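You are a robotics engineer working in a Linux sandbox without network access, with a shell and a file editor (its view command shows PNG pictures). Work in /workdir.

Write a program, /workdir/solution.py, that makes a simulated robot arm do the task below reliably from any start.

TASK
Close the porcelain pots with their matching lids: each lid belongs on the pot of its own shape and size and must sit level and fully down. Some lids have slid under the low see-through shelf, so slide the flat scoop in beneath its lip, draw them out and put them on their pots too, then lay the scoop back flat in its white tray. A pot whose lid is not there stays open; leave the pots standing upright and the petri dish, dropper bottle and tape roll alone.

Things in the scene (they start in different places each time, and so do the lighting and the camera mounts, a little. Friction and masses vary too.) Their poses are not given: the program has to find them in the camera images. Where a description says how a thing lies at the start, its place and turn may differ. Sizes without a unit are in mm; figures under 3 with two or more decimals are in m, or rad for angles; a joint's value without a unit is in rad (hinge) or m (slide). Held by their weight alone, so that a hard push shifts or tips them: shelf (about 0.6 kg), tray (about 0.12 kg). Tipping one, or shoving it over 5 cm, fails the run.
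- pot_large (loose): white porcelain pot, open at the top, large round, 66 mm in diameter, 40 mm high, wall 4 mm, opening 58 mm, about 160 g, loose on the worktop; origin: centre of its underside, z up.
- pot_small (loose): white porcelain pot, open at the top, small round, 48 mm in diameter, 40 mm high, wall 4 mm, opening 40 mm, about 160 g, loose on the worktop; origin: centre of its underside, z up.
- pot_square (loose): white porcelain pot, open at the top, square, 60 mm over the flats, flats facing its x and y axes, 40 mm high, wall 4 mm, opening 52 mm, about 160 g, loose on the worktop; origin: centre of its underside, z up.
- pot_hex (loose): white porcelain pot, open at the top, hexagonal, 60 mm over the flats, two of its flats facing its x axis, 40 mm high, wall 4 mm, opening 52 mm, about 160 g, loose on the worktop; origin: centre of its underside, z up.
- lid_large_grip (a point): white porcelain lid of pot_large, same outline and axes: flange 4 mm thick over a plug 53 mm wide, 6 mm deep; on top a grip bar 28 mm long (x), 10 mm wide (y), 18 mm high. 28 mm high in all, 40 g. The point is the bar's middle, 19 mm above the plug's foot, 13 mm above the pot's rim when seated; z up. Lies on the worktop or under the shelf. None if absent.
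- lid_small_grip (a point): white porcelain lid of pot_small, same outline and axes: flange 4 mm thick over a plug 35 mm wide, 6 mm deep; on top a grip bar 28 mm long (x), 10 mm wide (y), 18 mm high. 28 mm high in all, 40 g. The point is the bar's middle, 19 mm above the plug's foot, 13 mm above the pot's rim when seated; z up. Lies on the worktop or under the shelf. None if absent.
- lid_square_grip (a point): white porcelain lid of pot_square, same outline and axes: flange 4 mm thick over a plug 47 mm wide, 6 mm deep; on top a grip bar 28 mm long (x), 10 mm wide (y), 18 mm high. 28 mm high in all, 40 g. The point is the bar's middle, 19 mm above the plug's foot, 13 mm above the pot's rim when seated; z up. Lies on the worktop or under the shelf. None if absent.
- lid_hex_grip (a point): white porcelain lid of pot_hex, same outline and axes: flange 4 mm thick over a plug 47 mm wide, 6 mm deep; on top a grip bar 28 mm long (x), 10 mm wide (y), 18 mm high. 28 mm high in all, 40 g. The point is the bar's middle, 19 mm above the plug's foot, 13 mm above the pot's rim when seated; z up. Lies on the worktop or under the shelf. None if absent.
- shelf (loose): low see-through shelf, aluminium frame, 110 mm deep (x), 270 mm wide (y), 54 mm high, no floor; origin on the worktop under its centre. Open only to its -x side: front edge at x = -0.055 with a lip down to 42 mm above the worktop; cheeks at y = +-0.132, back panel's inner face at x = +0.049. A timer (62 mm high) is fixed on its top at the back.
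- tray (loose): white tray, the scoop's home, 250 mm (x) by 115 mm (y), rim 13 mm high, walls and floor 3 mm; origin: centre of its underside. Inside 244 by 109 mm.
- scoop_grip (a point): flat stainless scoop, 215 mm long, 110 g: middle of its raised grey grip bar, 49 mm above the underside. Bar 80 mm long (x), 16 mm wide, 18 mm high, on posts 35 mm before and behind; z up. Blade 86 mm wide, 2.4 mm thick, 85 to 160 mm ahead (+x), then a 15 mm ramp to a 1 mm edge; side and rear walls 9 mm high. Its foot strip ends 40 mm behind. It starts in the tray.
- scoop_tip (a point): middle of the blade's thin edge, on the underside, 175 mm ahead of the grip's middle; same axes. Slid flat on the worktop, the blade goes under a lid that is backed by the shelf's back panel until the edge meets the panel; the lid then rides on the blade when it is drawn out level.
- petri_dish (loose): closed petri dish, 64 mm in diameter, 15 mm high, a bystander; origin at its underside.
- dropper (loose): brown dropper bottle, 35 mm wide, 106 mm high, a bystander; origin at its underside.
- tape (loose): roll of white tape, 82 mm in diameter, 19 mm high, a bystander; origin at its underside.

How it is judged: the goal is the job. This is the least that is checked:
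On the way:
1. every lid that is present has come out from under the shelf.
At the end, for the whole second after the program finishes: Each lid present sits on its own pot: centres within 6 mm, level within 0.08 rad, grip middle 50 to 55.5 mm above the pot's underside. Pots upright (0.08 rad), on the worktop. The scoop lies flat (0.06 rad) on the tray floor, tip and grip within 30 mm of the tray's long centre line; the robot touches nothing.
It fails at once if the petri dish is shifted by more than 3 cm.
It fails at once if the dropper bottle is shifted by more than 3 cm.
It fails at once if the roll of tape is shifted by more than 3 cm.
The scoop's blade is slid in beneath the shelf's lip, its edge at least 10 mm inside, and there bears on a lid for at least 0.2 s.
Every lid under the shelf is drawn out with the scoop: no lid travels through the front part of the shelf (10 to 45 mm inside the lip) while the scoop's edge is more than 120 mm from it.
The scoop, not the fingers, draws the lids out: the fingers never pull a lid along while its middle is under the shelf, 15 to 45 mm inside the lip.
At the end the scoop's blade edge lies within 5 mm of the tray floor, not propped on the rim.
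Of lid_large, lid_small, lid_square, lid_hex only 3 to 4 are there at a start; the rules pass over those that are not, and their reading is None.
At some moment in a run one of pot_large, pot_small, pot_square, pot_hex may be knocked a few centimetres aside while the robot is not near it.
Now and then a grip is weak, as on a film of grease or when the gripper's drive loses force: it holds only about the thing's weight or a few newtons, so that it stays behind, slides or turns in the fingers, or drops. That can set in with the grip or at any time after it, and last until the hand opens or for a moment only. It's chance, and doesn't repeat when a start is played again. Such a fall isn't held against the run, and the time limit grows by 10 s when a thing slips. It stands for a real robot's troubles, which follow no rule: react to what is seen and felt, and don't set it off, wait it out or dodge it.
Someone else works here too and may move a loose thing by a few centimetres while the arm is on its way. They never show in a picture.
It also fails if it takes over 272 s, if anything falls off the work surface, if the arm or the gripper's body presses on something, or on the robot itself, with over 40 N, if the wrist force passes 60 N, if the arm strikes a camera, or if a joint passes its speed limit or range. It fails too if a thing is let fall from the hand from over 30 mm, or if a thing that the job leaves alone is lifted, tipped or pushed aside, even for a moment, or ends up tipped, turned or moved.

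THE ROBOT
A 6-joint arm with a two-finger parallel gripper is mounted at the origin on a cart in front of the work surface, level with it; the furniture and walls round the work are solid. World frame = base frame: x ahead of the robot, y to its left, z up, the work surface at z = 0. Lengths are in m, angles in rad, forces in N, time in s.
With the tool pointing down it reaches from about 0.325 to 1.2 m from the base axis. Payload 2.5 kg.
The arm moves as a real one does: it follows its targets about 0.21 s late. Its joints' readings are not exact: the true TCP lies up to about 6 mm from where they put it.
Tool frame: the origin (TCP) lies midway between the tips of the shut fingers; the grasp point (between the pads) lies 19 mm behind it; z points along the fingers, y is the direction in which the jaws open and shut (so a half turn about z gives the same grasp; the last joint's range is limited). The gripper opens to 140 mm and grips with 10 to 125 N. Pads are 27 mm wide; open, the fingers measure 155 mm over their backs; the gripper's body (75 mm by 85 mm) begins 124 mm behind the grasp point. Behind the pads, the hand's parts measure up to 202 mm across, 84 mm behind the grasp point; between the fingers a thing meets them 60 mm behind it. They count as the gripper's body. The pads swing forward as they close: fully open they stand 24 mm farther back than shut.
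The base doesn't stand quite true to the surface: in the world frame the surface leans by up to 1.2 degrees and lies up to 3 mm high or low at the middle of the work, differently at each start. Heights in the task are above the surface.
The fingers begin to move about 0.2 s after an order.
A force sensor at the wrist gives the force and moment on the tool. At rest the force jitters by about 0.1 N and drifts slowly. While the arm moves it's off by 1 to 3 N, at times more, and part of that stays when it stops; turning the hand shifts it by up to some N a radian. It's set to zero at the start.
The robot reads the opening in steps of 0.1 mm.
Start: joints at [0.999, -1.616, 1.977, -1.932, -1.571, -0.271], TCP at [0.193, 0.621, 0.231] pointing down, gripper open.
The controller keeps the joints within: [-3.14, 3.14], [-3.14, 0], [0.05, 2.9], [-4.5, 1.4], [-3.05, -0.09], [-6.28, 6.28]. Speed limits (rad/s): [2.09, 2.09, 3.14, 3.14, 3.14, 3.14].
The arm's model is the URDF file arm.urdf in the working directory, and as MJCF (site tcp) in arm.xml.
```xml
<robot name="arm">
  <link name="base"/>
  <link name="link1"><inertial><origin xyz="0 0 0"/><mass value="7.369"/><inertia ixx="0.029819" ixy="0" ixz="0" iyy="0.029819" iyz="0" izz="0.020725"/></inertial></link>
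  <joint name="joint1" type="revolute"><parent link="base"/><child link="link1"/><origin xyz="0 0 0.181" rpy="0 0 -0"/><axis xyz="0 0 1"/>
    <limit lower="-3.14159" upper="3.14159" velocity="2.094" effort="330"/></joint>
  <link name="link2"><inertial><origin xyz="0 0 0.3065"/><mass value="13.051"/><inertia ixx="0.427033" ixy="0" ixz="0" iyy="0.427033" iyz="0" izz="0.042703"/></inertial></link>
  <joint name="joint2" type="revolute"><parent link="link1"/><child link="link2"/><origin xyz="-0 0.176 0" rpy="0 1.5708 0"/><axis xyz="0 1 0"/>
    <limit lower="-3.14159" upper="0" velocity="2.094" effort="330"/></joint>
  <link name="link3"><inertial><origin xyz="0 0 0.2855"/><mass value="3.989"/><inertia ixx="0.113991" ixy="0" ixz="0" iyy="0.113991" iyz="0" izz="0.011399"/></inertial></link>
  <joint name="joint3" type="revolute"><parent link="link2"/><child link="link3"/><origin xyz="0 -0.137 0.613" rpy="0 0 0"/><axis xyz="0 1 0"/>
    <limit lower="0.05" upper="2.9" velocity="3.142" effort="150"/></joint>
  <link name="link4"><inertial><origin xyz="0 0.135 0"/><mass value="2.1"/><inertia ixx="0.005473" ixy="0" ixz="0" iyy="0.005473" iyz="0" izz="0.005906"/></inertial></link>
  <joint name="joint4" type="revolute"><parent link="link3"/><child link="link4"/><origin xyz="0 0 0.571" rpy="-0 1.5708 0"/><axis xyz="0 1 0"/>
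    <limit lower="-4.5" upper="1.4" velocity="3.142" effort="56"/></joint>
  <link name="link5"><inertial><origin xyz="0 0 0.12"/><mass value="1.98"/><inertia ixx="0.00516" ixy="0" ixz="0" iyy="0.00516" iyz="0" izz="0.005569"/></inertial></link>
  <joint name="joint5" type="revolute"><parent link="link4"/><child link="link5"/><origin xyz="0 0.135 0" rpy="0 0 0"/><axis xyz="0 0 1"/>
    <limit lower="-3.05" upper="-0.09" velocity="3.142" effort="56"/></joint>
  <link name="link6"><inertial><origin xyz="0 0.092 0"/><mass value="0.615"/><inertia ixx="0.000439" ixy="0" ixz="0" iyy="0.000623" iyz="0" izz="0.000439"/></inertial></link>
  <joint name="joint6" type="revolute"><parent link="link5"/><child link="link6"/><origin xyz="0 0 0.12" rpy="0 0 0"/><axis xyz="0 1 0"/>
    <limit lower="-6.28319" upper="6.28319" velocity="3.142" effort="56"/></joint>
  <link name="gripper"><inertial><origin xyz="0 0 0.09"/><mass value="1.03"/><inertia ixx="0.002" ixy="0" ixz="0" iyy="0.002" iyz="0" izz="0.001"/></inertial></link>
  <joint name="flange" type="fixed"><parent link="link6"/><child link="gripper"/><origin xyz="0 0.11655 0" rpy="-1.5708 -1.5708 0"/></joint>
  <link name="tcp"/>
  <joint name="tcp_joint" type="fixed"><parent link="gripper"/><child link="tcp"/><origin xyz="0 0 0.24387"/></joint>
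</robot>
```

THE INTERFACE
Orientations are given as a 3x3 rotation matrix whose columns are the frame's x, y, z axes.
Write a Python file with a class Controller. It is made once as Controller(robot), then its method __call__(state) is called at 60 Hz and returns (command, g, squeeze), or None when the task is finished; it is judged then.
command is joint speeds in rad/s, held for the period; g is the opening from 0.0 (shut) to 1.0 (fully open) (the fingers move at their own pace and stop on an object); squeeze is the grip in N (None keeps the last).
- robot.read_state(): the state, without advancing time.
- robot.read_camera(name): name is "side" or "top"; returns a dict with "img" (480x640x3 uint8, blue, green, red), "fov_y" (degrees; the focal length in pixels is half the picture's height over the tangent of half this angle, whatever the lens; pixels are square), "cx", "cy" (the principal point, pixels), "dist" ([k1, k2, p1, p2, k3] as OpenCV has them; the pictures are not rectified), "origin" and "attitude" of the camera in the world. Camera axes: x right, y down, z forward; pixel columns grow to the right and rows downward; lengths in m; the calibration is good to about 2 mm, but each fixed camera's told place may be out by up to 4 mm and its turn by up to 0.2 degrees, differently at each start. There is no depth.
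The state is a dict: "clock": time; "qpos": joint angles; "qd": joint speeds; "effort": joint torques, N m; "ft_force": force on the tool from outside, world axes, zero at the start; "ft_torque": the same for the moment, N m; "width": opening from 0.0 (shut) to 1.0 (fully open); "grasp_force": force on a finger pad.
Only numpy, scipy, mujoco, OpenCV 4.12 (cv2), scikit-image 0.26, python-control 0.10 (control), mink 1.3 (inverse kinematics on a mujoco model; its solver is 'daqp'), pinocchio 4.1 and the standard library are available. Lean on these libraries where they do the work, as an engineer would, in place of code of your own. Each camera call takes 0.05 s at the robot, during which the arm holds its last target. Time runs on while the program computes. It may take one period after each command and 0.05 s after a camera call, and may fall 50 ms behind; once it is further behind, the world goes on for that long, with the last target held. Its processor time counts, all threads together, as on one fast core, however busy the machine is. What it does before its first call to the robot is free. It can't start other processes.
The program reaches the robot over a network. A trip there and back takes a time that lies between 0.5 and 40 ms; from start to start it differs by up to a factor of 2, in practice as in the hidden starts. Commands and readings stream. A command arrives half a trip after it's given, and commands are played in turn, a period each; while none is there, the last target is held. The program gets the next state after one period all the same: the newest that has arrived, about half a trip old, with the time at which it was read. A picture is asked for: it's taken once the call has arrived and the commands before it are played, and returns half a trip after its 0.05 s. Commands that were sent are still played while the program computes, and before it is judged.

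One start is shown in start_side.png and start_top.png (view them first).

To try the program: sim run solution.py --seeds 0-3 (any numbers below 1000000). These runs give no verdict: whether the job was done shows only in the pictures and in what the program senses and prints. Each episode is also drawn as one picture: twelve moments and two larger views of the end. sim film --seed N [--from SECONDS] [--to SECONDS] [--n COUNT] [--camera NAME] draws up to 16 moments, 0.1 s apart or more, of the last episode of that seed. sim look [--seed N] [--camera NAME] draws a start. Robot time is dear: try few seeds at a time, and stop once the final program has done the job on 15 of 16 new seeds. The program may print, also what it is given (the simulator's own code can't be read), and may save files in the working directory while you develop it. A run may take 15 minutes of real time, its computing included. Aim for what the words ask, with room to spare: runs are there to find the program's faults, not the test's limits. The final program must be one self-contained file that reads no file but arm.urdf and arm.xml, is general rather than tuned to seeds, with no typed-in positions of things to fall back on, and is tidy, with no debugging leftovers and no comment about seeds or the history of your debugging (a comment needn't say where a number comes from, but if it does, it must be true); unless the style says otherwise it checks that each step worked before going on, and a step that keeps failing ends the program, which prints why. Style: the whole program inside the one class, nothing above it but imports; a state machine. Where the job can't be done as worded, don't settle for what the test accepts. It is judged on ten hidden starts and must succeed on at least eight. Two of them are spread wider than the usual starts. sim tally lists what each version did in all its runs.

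View /workdir/start_side.png

View /workdir/start_top.png

```bash
cd /workdir; ls -la; cat arm.xml; sim --help; nproc; python --version
```

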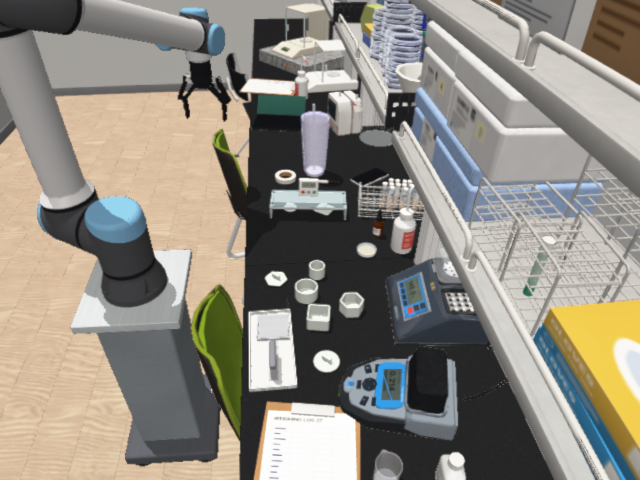

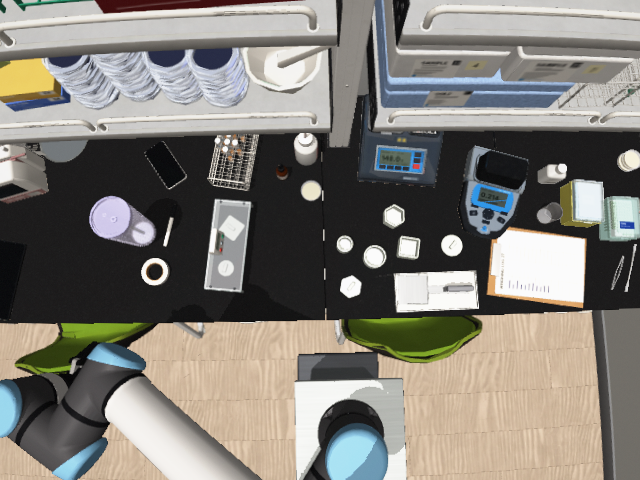

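```text
total 848
drwxr-xr-x  3 agent agent   4096 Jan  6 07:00 .
drwxr-xr-x 23 root  root    4096 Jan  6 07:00 ..
-rw-r--r--  1 agent agent   2862 Jan  1  1970 arm.urdf
-rw-r--r--  1 agent agent   1916 Jan  1  1970 arm.xml
drwxr-xr-x  2 agent agent   4096 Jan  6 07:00 pics
-rw-r--r--  1 agent agent 416774 Jan  1  1970 start_side.png
-rw-r--r--  1 agent agent 427230 Jan  1  1970 start_top.png
<mujoco model="arm">
  <compiler angle="radian" eulerseq="XYZ"/>
  <worldbody>
    <body name="link1" pos="0 0 0.181" euler="0 0 -0">
      <joint name="joint1" axis="0 0 1" range="-3.14159 3.14159" armature="7.39"/>
      <inertial pos="0 0 0" mass="7.369" fullinertia="0.029819 0.029819 0.020725 0 0 0"/>
      <body name="link2" pos="-0 0.176 0" euler="0 1.5708 0">
        <joint name="joint2" axis="0 1 0" range="-3.14159 0" armature="7.4"/>
        <inertial pos="0 0 0.3065" mass="13.051" fullinertia="0.427033 0.427033 0.042703 0 0 0"/>
        <body name="link3" pos="0 -0.137 0.613" euler="0 0 0">
          <joint name="joint3" axis="0 1 0" range="0.05 2.9" armature="2.78"/>
          <inertial pos="0 0 0.2855" mass="3.989" fullinertia="0.113991 0.113991 0.011399 0 0 0"/>
          <body name="link4" pos="0 0 0.571" euler="-0 1.5708 0">
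            <joint name="joint4" axis="0 1 0" range="-4.5 1.4" armature="0.849"/>
            <inertial pos="0 0.135 0" mass="2.1" fullinertia="0.005473 0.005473 0.005906 0 0 0"/>
            <body name="link5" pos="0 0.135 0" euler="0 0 0">
              <joint name="joint5" axis="0 0 1" range="-3.05 -0.09" armature="0.84"/>
              <inertial pos="0 0 0.12" mass="1.98" fullinertia="0.00516 0.00516 0.005569 0 0 0"/>
              <body name="link6" pos="0 0 0.12" euler="0 0 0">
                <joint name="joint6" axis="0 1 0" range="-6.28319 6.28319" armature="0.833"/>
                <inertial pos="0 0.092 0" mass="0.615" fullinertia="0.000439 0.000623 0.000439 0 0 0"/>
                <body name="gripper" pos="0 0.11655 0" euler="-1.5708 -1.5708 0">
                  <inertial pos="0 0 0.090" mass="1.03" diaginertia="0.002 0.002 0.001"/>
                  <site name="tcp" pos="0 0 0.24387"/>
                </body>
              </body>
            </body>
          </body>
        </body>
      </body>
    </body>
  </worldbody>
</mujoco>usage: sim [-h] {run,look,film,tally} ...

positional arguments:
  {run,look,film,tally}

options:
  -h, --help            show this help message and exit
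4
Python 3.13.15
```

```bash
cd /workdir; sim run --help; sim look --help; sim film --help; sim tally --help; ls pics; cat arm.urdf | head -5; pip list 2>/dev/null
```

```bash
cd /workdir; mkdir -p dev; python -c "
import cv2
t=cv2.imread('start_top.png');s=cv2.imread('start_side.png')
cv2.imwrite('dev/a.png',cv2.resize(t[150:330,180:500],None,fx=4,fy=4,interpolation=cv2.INTER_CUBIC))
cv2.imwrite('dev/b.png',cv2.resize(s[160:400,220:420],None,fx=5,fy=5,interpolation=cv2.INTER_CUBIC))
"
```

View /workdir/dev/a.png

View /workdir/dev/b.png

```text
usage: sim run [-h] [--seeds SEEDS] [--film] program

positional arguments:
  program

options:
  -h, --help     show this help message and exit
  --seeds SEEDS
  --film
usage: sim look [-h] [--seed SEED] [--camera CAMERA]

options:
  -h, --help       show this help message and exit
  --seed SEED
  --camera CAMERA
usage: sim film [-h] [--seed SEED] [--from START] [--to STOP] [--n N]
                [--camera CAMERA]

options:
  -h, --help       show this help message and exit
  --seed SEED
  --from START
  --to STOP
  --n N
  --camera CAMERA
usage: sim tally [-h] [program]

positional arguments:
  program

options:
  -h, --help  show this help message and exit
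<robot name="arm">
  <link name="base"/>
  <link name="link1"><inertial><origin xyz="0 0 0"/><mass value="7.369"/><inertia ixx="0.029819" ixy="0" ixz="0" iyy="0.029819" iyz="0" izz="0.020725"/></inertial></link>
  <joint name="joint1" type="revolute"><parent link="base"/><child link="link1"/><origin xyz="0 0 0.181" rpy="0 0 -0"/><axis xyz="0 0 1"/>
    <limit lower="-3.14159" upper="3.14159" velocity="2.094" effort="330"/></joint>
```

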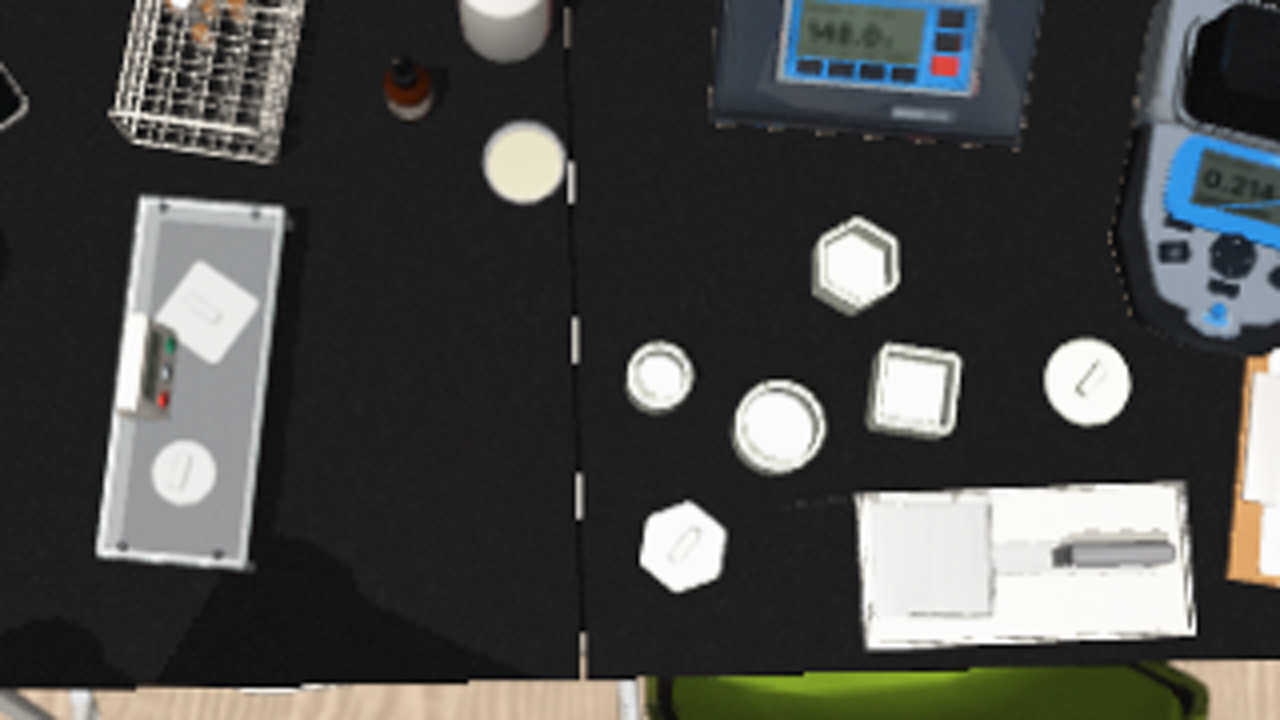

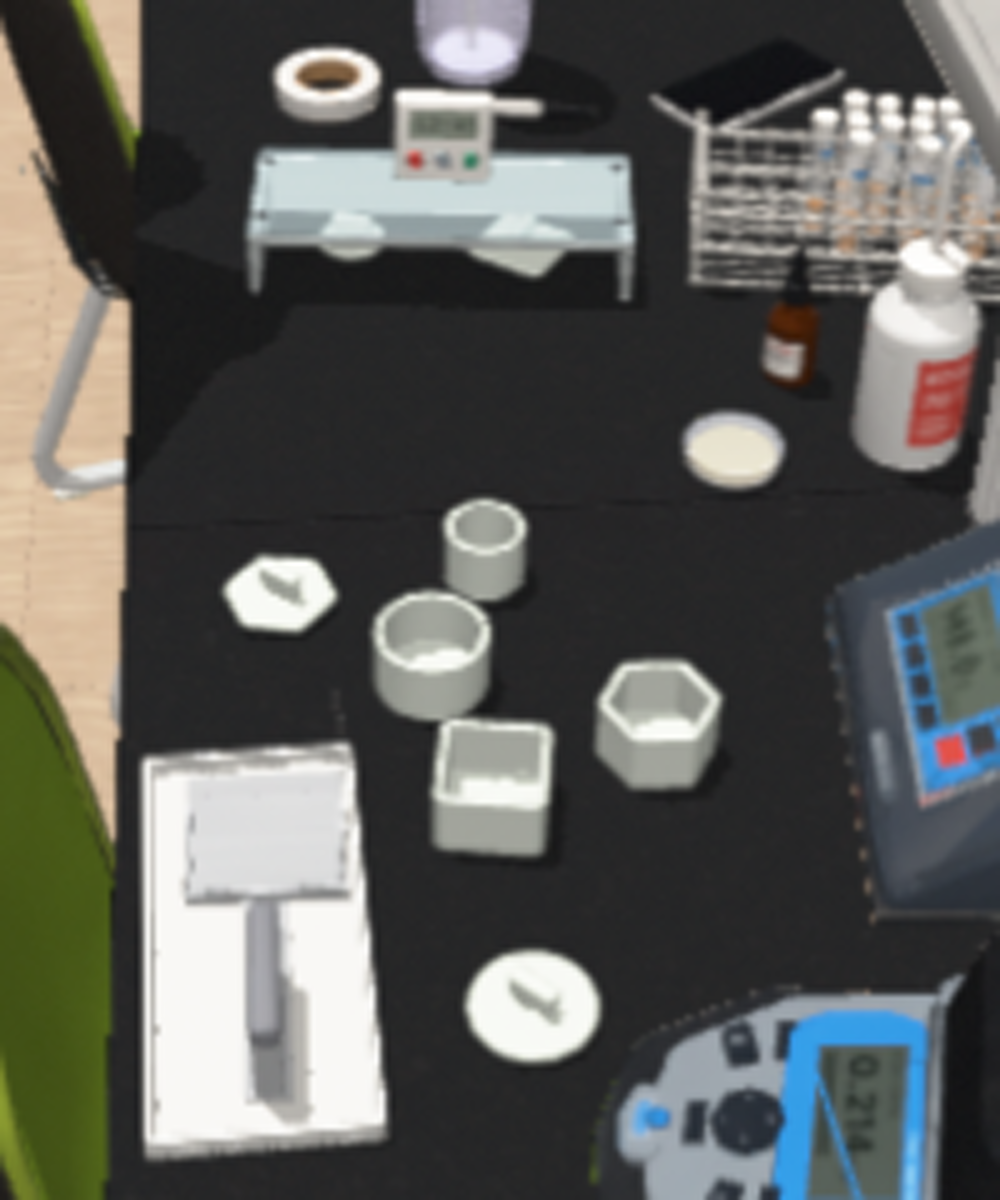

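```bash
cd /workdir; mkdir -p data; cat > dev/cap.py <<'E'
import pickle, time, os, numpy as np
class Controller:
    def __init__(s, robot):
        s.r=robot
    def __call__(s, st):
        d={'st':st}
        for c in ('top','side'):
            d[c]=[s.r.read_camera(c) for _ in range(3)]
            print(c,{k:(np.round(v,4).tolist()) for k,v in d[c][0].items() if k!='img'})
        print(st, s.r.read_state()['clock'])
        pickle.dump(d,open('/workdir/data/c%d.pkl'%time.time_ns(),'wb'))
        return None
E
time sim run dev/cap.py --seeds 0-1; ls data pics; sim look --seed 2; ls pics
```

```text
seed 0: ran (1.65 s)
  peaks (forces smoothed over 0.04 s; joint_speed as a share of its limit): {'wrist_N': 0.03, 'joint_speed': 0.0}
  printed:
    top {'fov_y': 55.5244, 'cx': 318.775, 'cy': 234.1052, 'dist': [-0.0955, 0.0, 0.0, 0.0, 0.0], 'origin': [0.3674, 0.0909, 1.3605], 'attitude': [[0.004, -0.9856, 0.1688], [-1.0, -0.0025, 0.0092], [-0.0087, -0.1688, -0.9856]]}
    side {'fov_y': 54.0979, 'cx': 318.0641, 'cy': 234.5102, 'dist': [-0.0764, 0.0, 0.0, 0.0, 0.0], 'origin': [0.3896, -1.0778, 0.9657], 'attitude': [[0.9851, -0.1197, 0.1232], [-0.1706, -0.5979, 0.7832], [-0.0201, -0.7926, -0.6095]]}
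    {'clock': 0.0, 'qpos': array([ 0.9989963 , -1.61630182,  1.97740675, -1.93189868, -1.57079979,
           -0.27100942]), 'qd': array([ 1.09296129e-03, -3.81189388e-04, -1.48656709e-03, -9.07392657e-04,
           -1.44931059e-03, -3.29793341e-05]), 'effort': array([ 5.10411265e-02, -4.11542034e+01, -4.44175018e+01, -4.23509569e+00,
           -1.72527574e-02,  5.46488596e-03]), 'ft_force': array([0., 0., 0.]), 'ft_torque': array([-8.78614086e-05, -1.23623809e-03,  7.47813276e-04]), 'grasp_force': 0.0, 'width': 1.0002142857142857} 0.35
seed 1: ran (1.64 s)
  peaks (forces smoothed over 0.04 s; joint_speed as a share of its limit): {'wrist_N': 0.03, 'joint_speed': 0.0}
  printed:
    top {'fov_y': 55.5244, 'cx': 318.775, 'cy': 234.1052, 'dist': [-0.0955, 0.0, 0.0, 0.0, 0.0], 'origin': [0.3916, 0.096, 1.3579], 'attitude': [[-0.0191, -0.9916, 0.1283], [-0.9998, 0.0181, -0.0091], [0.0067, -0.1284, -0.9917]]}
    side {'fov_y': 54.0979, 'cx': 318.0641, 'cy': 234.5102, 'dist': [-0.0764, 0.0, 0.0, 0.0, 0.0], 'origin': [0.4233, -1.0607, 1.0027], 'attitude': [[0.9881, -0.1163, 0.1006], [-0.1517, -0.6322, 0.7598], [-0.0247, -0.7661, -0.6423]]}
    {'clock': 0.0, 'qpos': array([ 0.99900071, -1.61629779,  1.97740058, -1.93190293, -1.57079865,
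           -0.27099769]), 'qd': array([-0.00029581,  0.00030217, -0.0009067 , -0.00079081,  0.00288113,
            0.00134746]), 'effort': array([-8.78503739e-01, -3.96485578e+01, -4.47467914e+01, -4.27782357e+00,
           -1.87138964e-02,  1.27350279e-02]), 'ft_force': array([0., 0., 0.]), 'ft_torque': array([0.0143287 , 0.00955192, 0.00539921]), 'grasp_force': 0.0, 'width': 1.0002142857142857} 0.3417
2 run
data:
c1799218895728956859.pkl
c1799218895758826740.pkl

pics:
picture: /workdir/pics/look_1.png
look_1.png

real	0m8.950s
user	0m0.021s
sys	0m0.008s
```

```bash
cd /workdir; rm data/*; sed -i "/print/d" dev/cap.py; for s in $(seq 0 23); do sim run dev/cap.py --seeds $s >/dev/null; mv data/c*.pkl data/s$s.pkl; done; ls data
cat > dev/view.py <<'E'
import pickle,cv2,numpy as np,sys
def proj(c,P):
    R=np.array(c['attitude']);p=(P-np.array(c['origin']))@R
    x=p[...,:2]/p[...,2:];r2=(x**2).sum(-1,keepdims=True)
    f=240/np.tan(np.radians(c['fov_y'])/2)
    return x*(1+c['dist'][0]*r2)*f+[c['cx'],c['cy']]
def ortho(c,z=0.02,res=0.002,x=(0.3,1.0),y=(-0.6,0.7)):
    X,Y=np.meshgrid(np.arange(x[1],x[0],-res),np.arange(y[1],y[0],-res),indexing='ij')
    uv=proj(c,np.stack([X,Y,X*0+z],-1)).astype(np.float32)
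    return cv2.remap(c['img'],uv[...,0],uv[...,1],cv2.INTER_CUBIC)
if __name__=='__main__':
  for k in range(2):
    ims=[ortho(pickle.load(open(f'data/s{s}.pkl','rb'))['top'][0]) for s in range(k*12,k*12+12)]
    cv2.imwrite(f'dev/m{k}.png',np.vstack([np.hstack(ims[i*3:i*3+3]) for i in range(4)]))
E
python dev/view.py
```

View /workdir/dev/m0.png

View /workdir/dev/m1.png

```text
s0.pkl
s1.pkl
s10.pkl
s11.pkl
s12.pkl
s13.pkl
s14.pkl
s15.pkl
s16.pkl
s17.pkl
s18.pkl
s19.pkl
s2.pkl
s20.pkl
s21.pkl
s22.pkl
s23.pkl
s3.pkl
s4.pkl
s5.pkl
s6.pkl
s7.pkl
s8.pkl
s9.pkl
```

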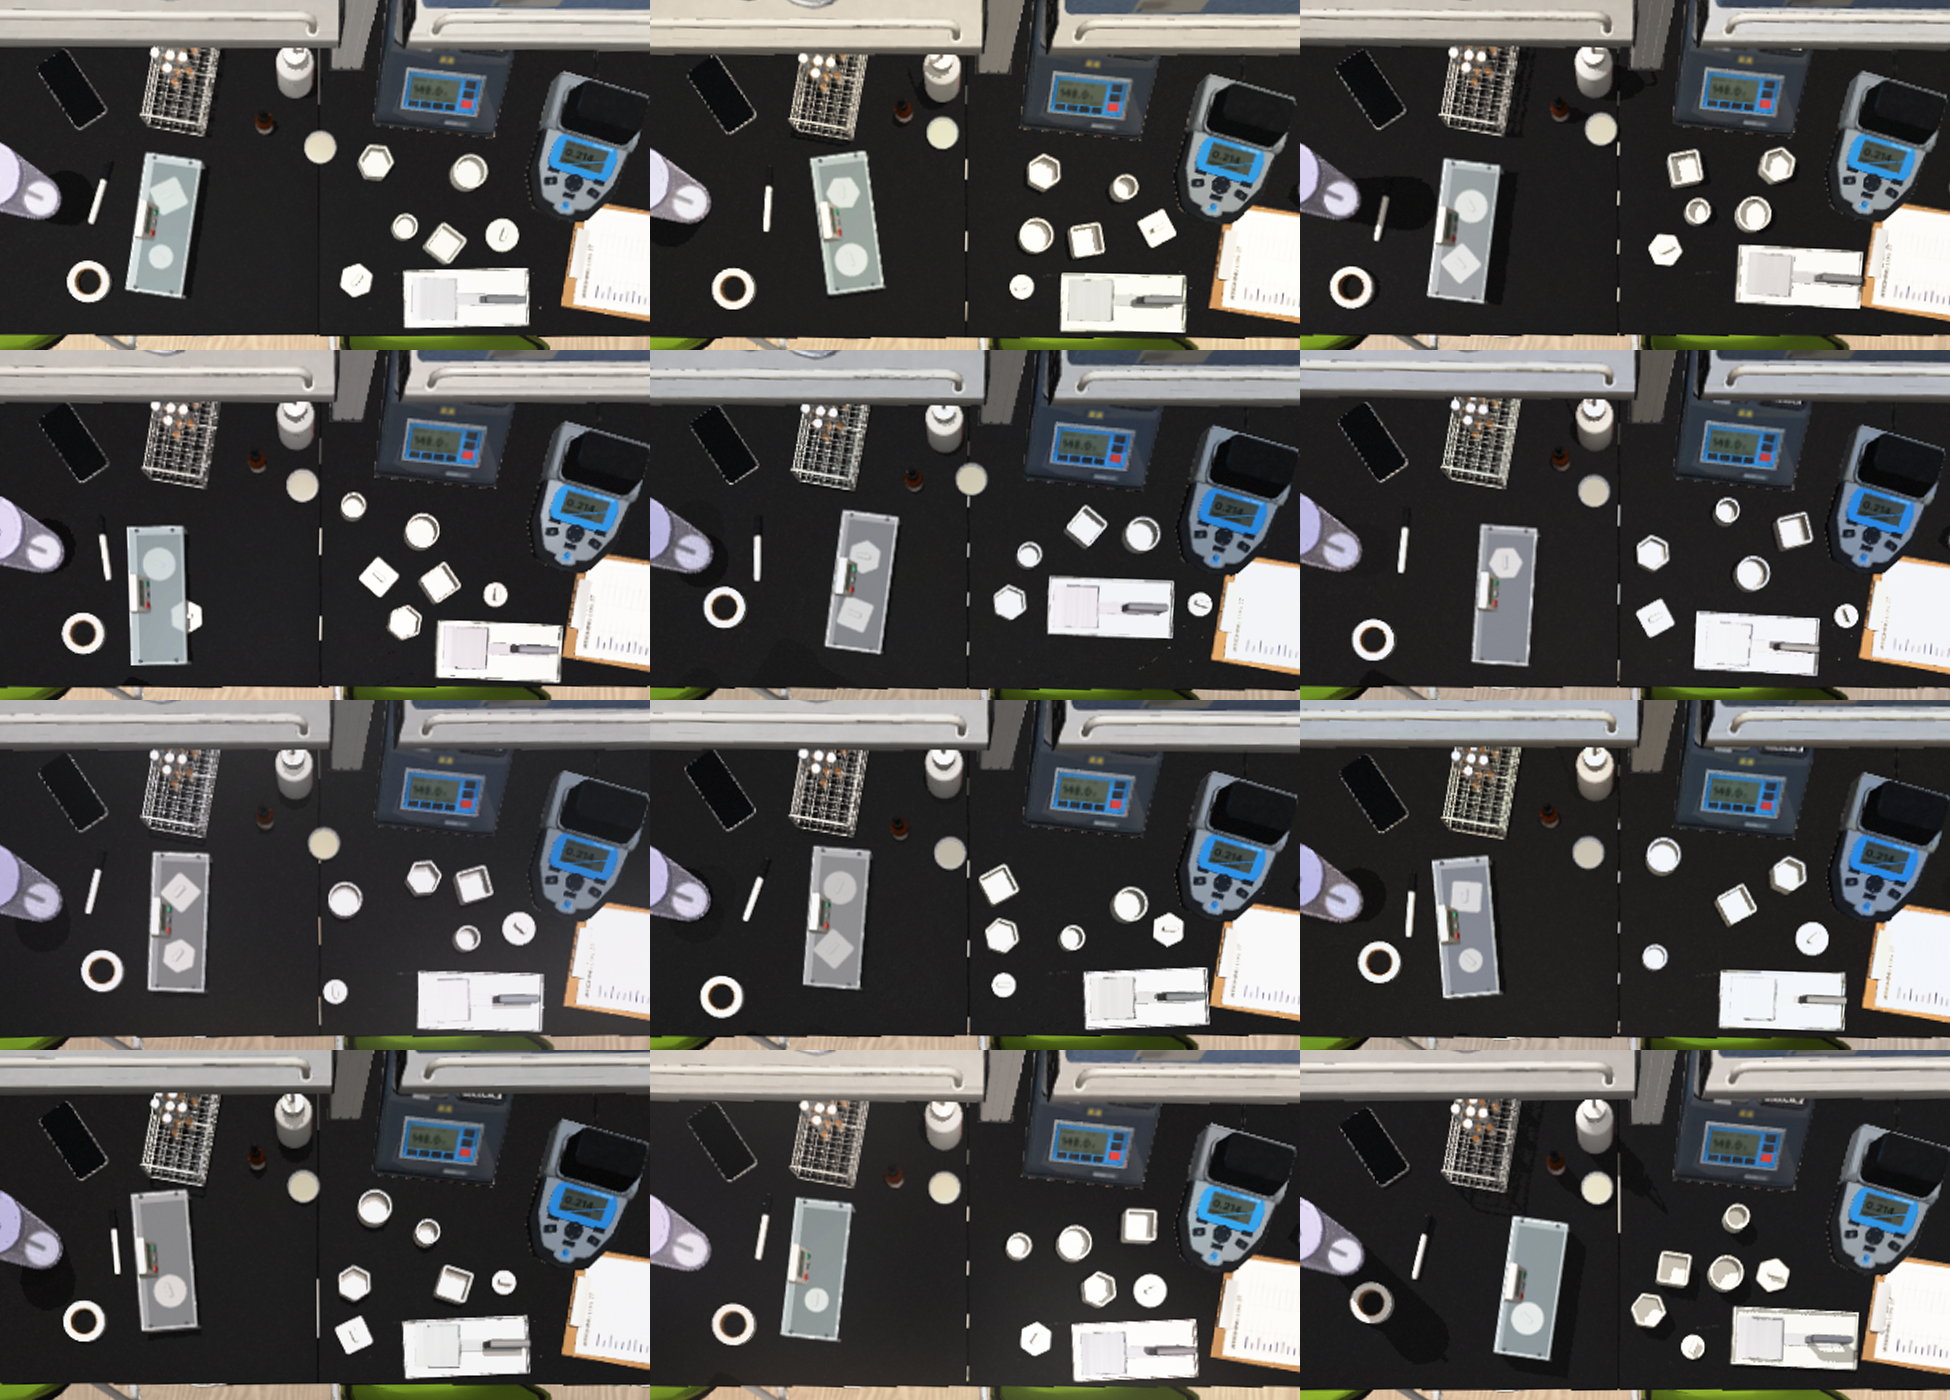

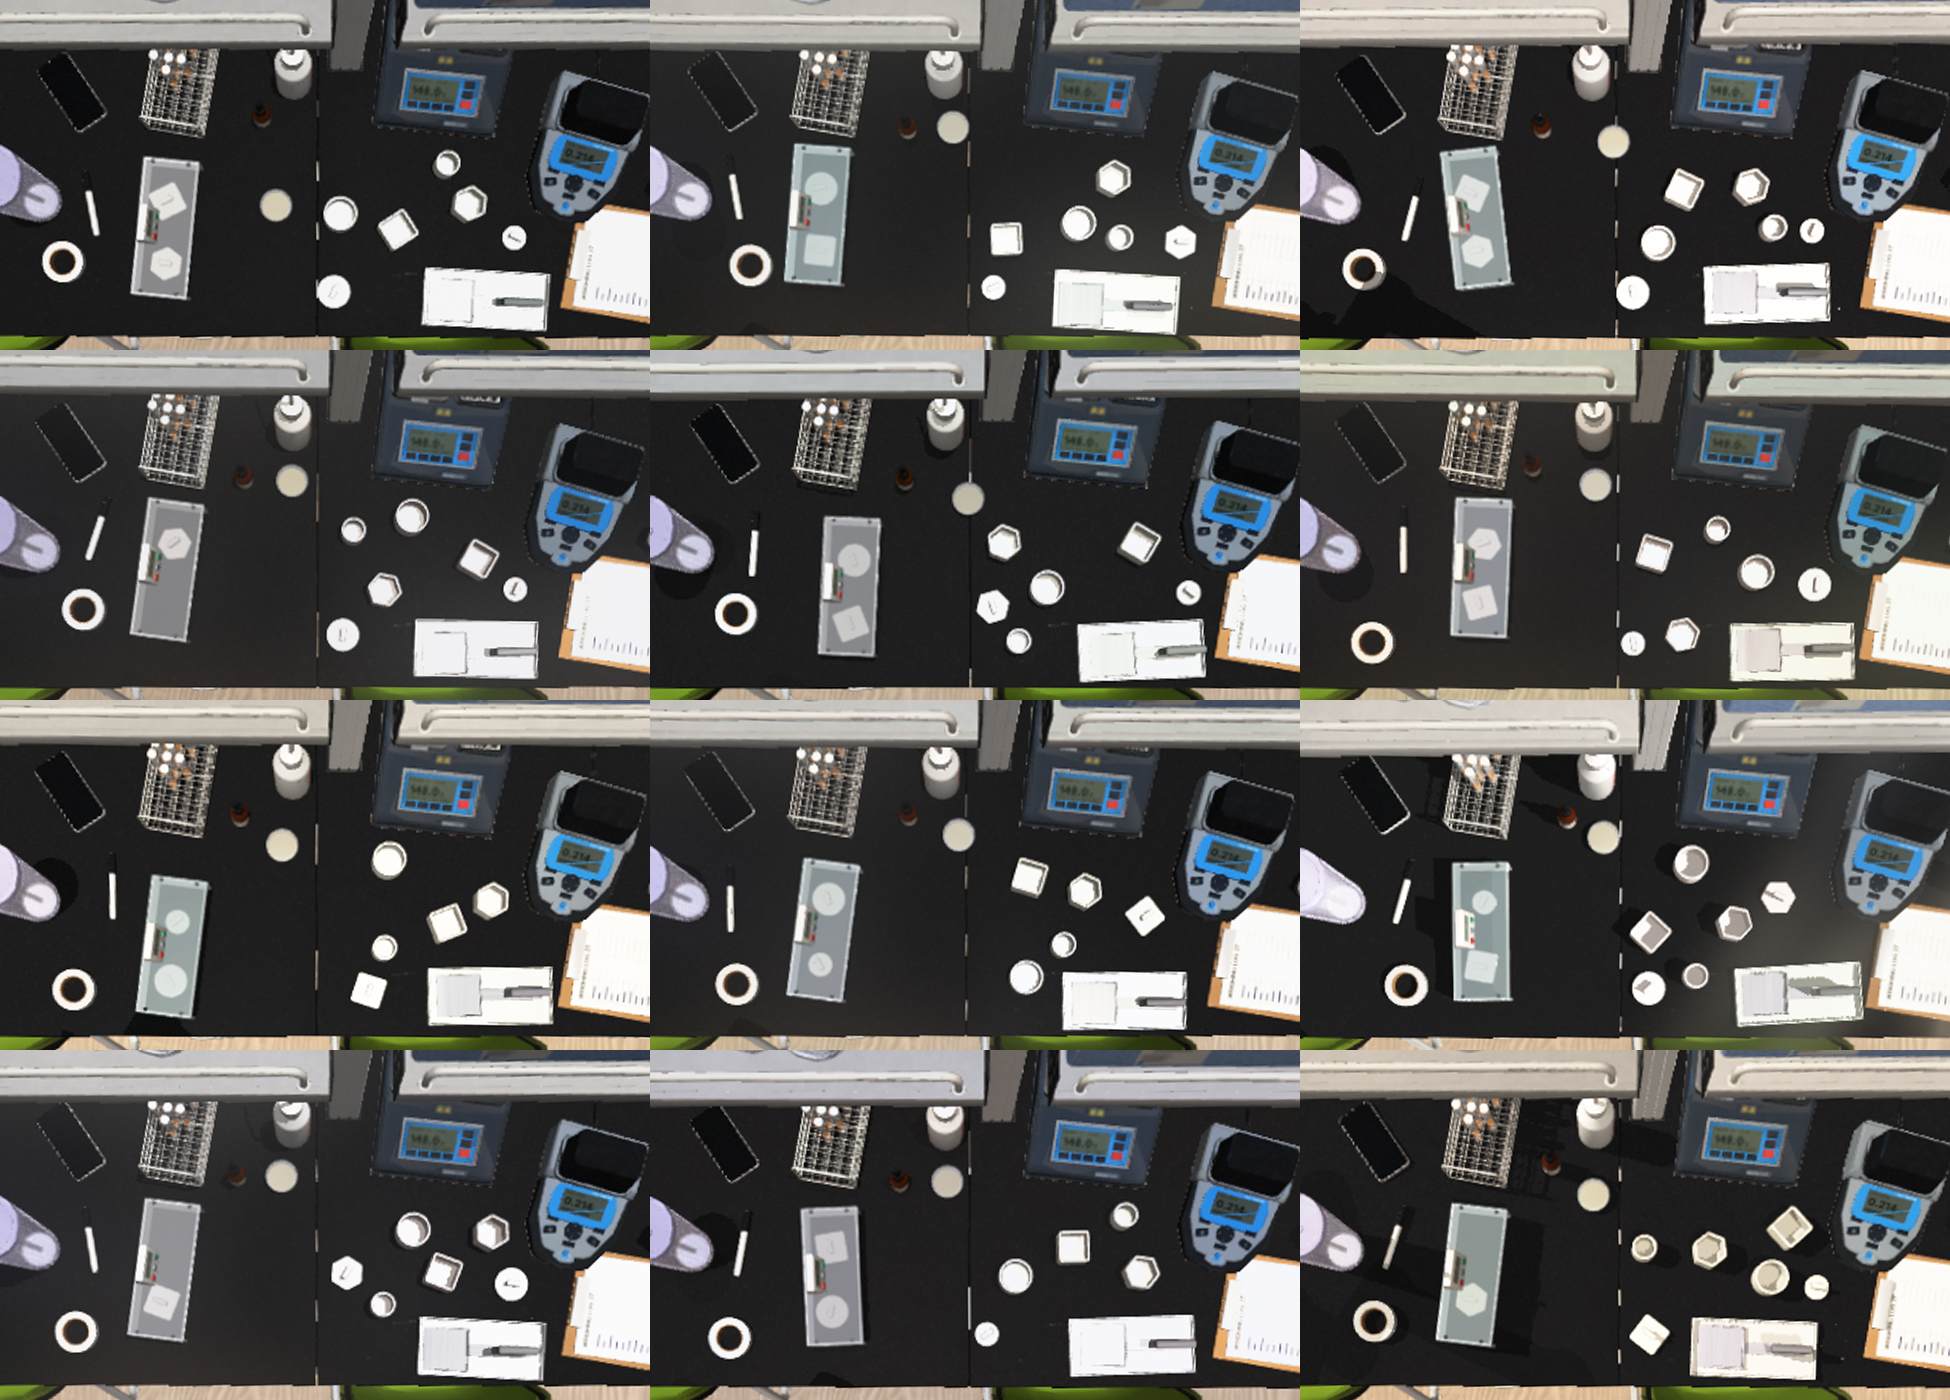

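```bash
cd /workdir; cat > dev/v2.py <<'E'
import sys; sys.path.insert(0,'dev')
from view import *
rows=[]
for s in (3,12,20,23):
    d=pickle.load(open(f'data/s{s}.pkl','rb'))
    rows.append(np.hstack([ortho(d[c][0],z=0.01,res=0.001,x=(0.33,0.75),y=(-0.5,0.5)) for c in ('top','side')]))
    a=np.array([k['img'] for k in d['top']]).astype(float)
    print([k['origin'] for k in d['top']], a.std(0,ddof=1).mean(), a.std(0,ddof=1)[a[0]>200].mean())
cv2.imwrite('dev/a.png',np.vstack(rows))
E
python dev/v2.py
```

View /workdir/dev/a.png

```text
[array([0.3419046 , 0.07953732, 1.36982957]), array([0.3419046 , 0.07953732, 1.36982957]), array([0.3419046 , 0.07953732, 1.36982957])] 0.6008024152724195 0.3310488082880417
[array([0.33221062, 0.09887342, 1.38219884]), array([0.33221062, 0.09887342, 1.38219884]), array([0.33221062, 0.09887342, 1.38219884])] 0.628212463181482 0.2780655822192471
[array([0.3583655 , 0.11743221, 1.37466276]), array([0.3583655 , 0.11743221, 1.37466276]), array([0.3583655 , 0.11743221, 1.37466276])] 0.5840084929576147 0.3561687281128581
[array([0.34222617, 0.11003599, 1.38232176]), array([0.34222617, 0.11003599, 1.38232176]), array([0.34222617, 0.11003599, 1.38232176])] 0.5942553242897217 0.3323948423317186
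```

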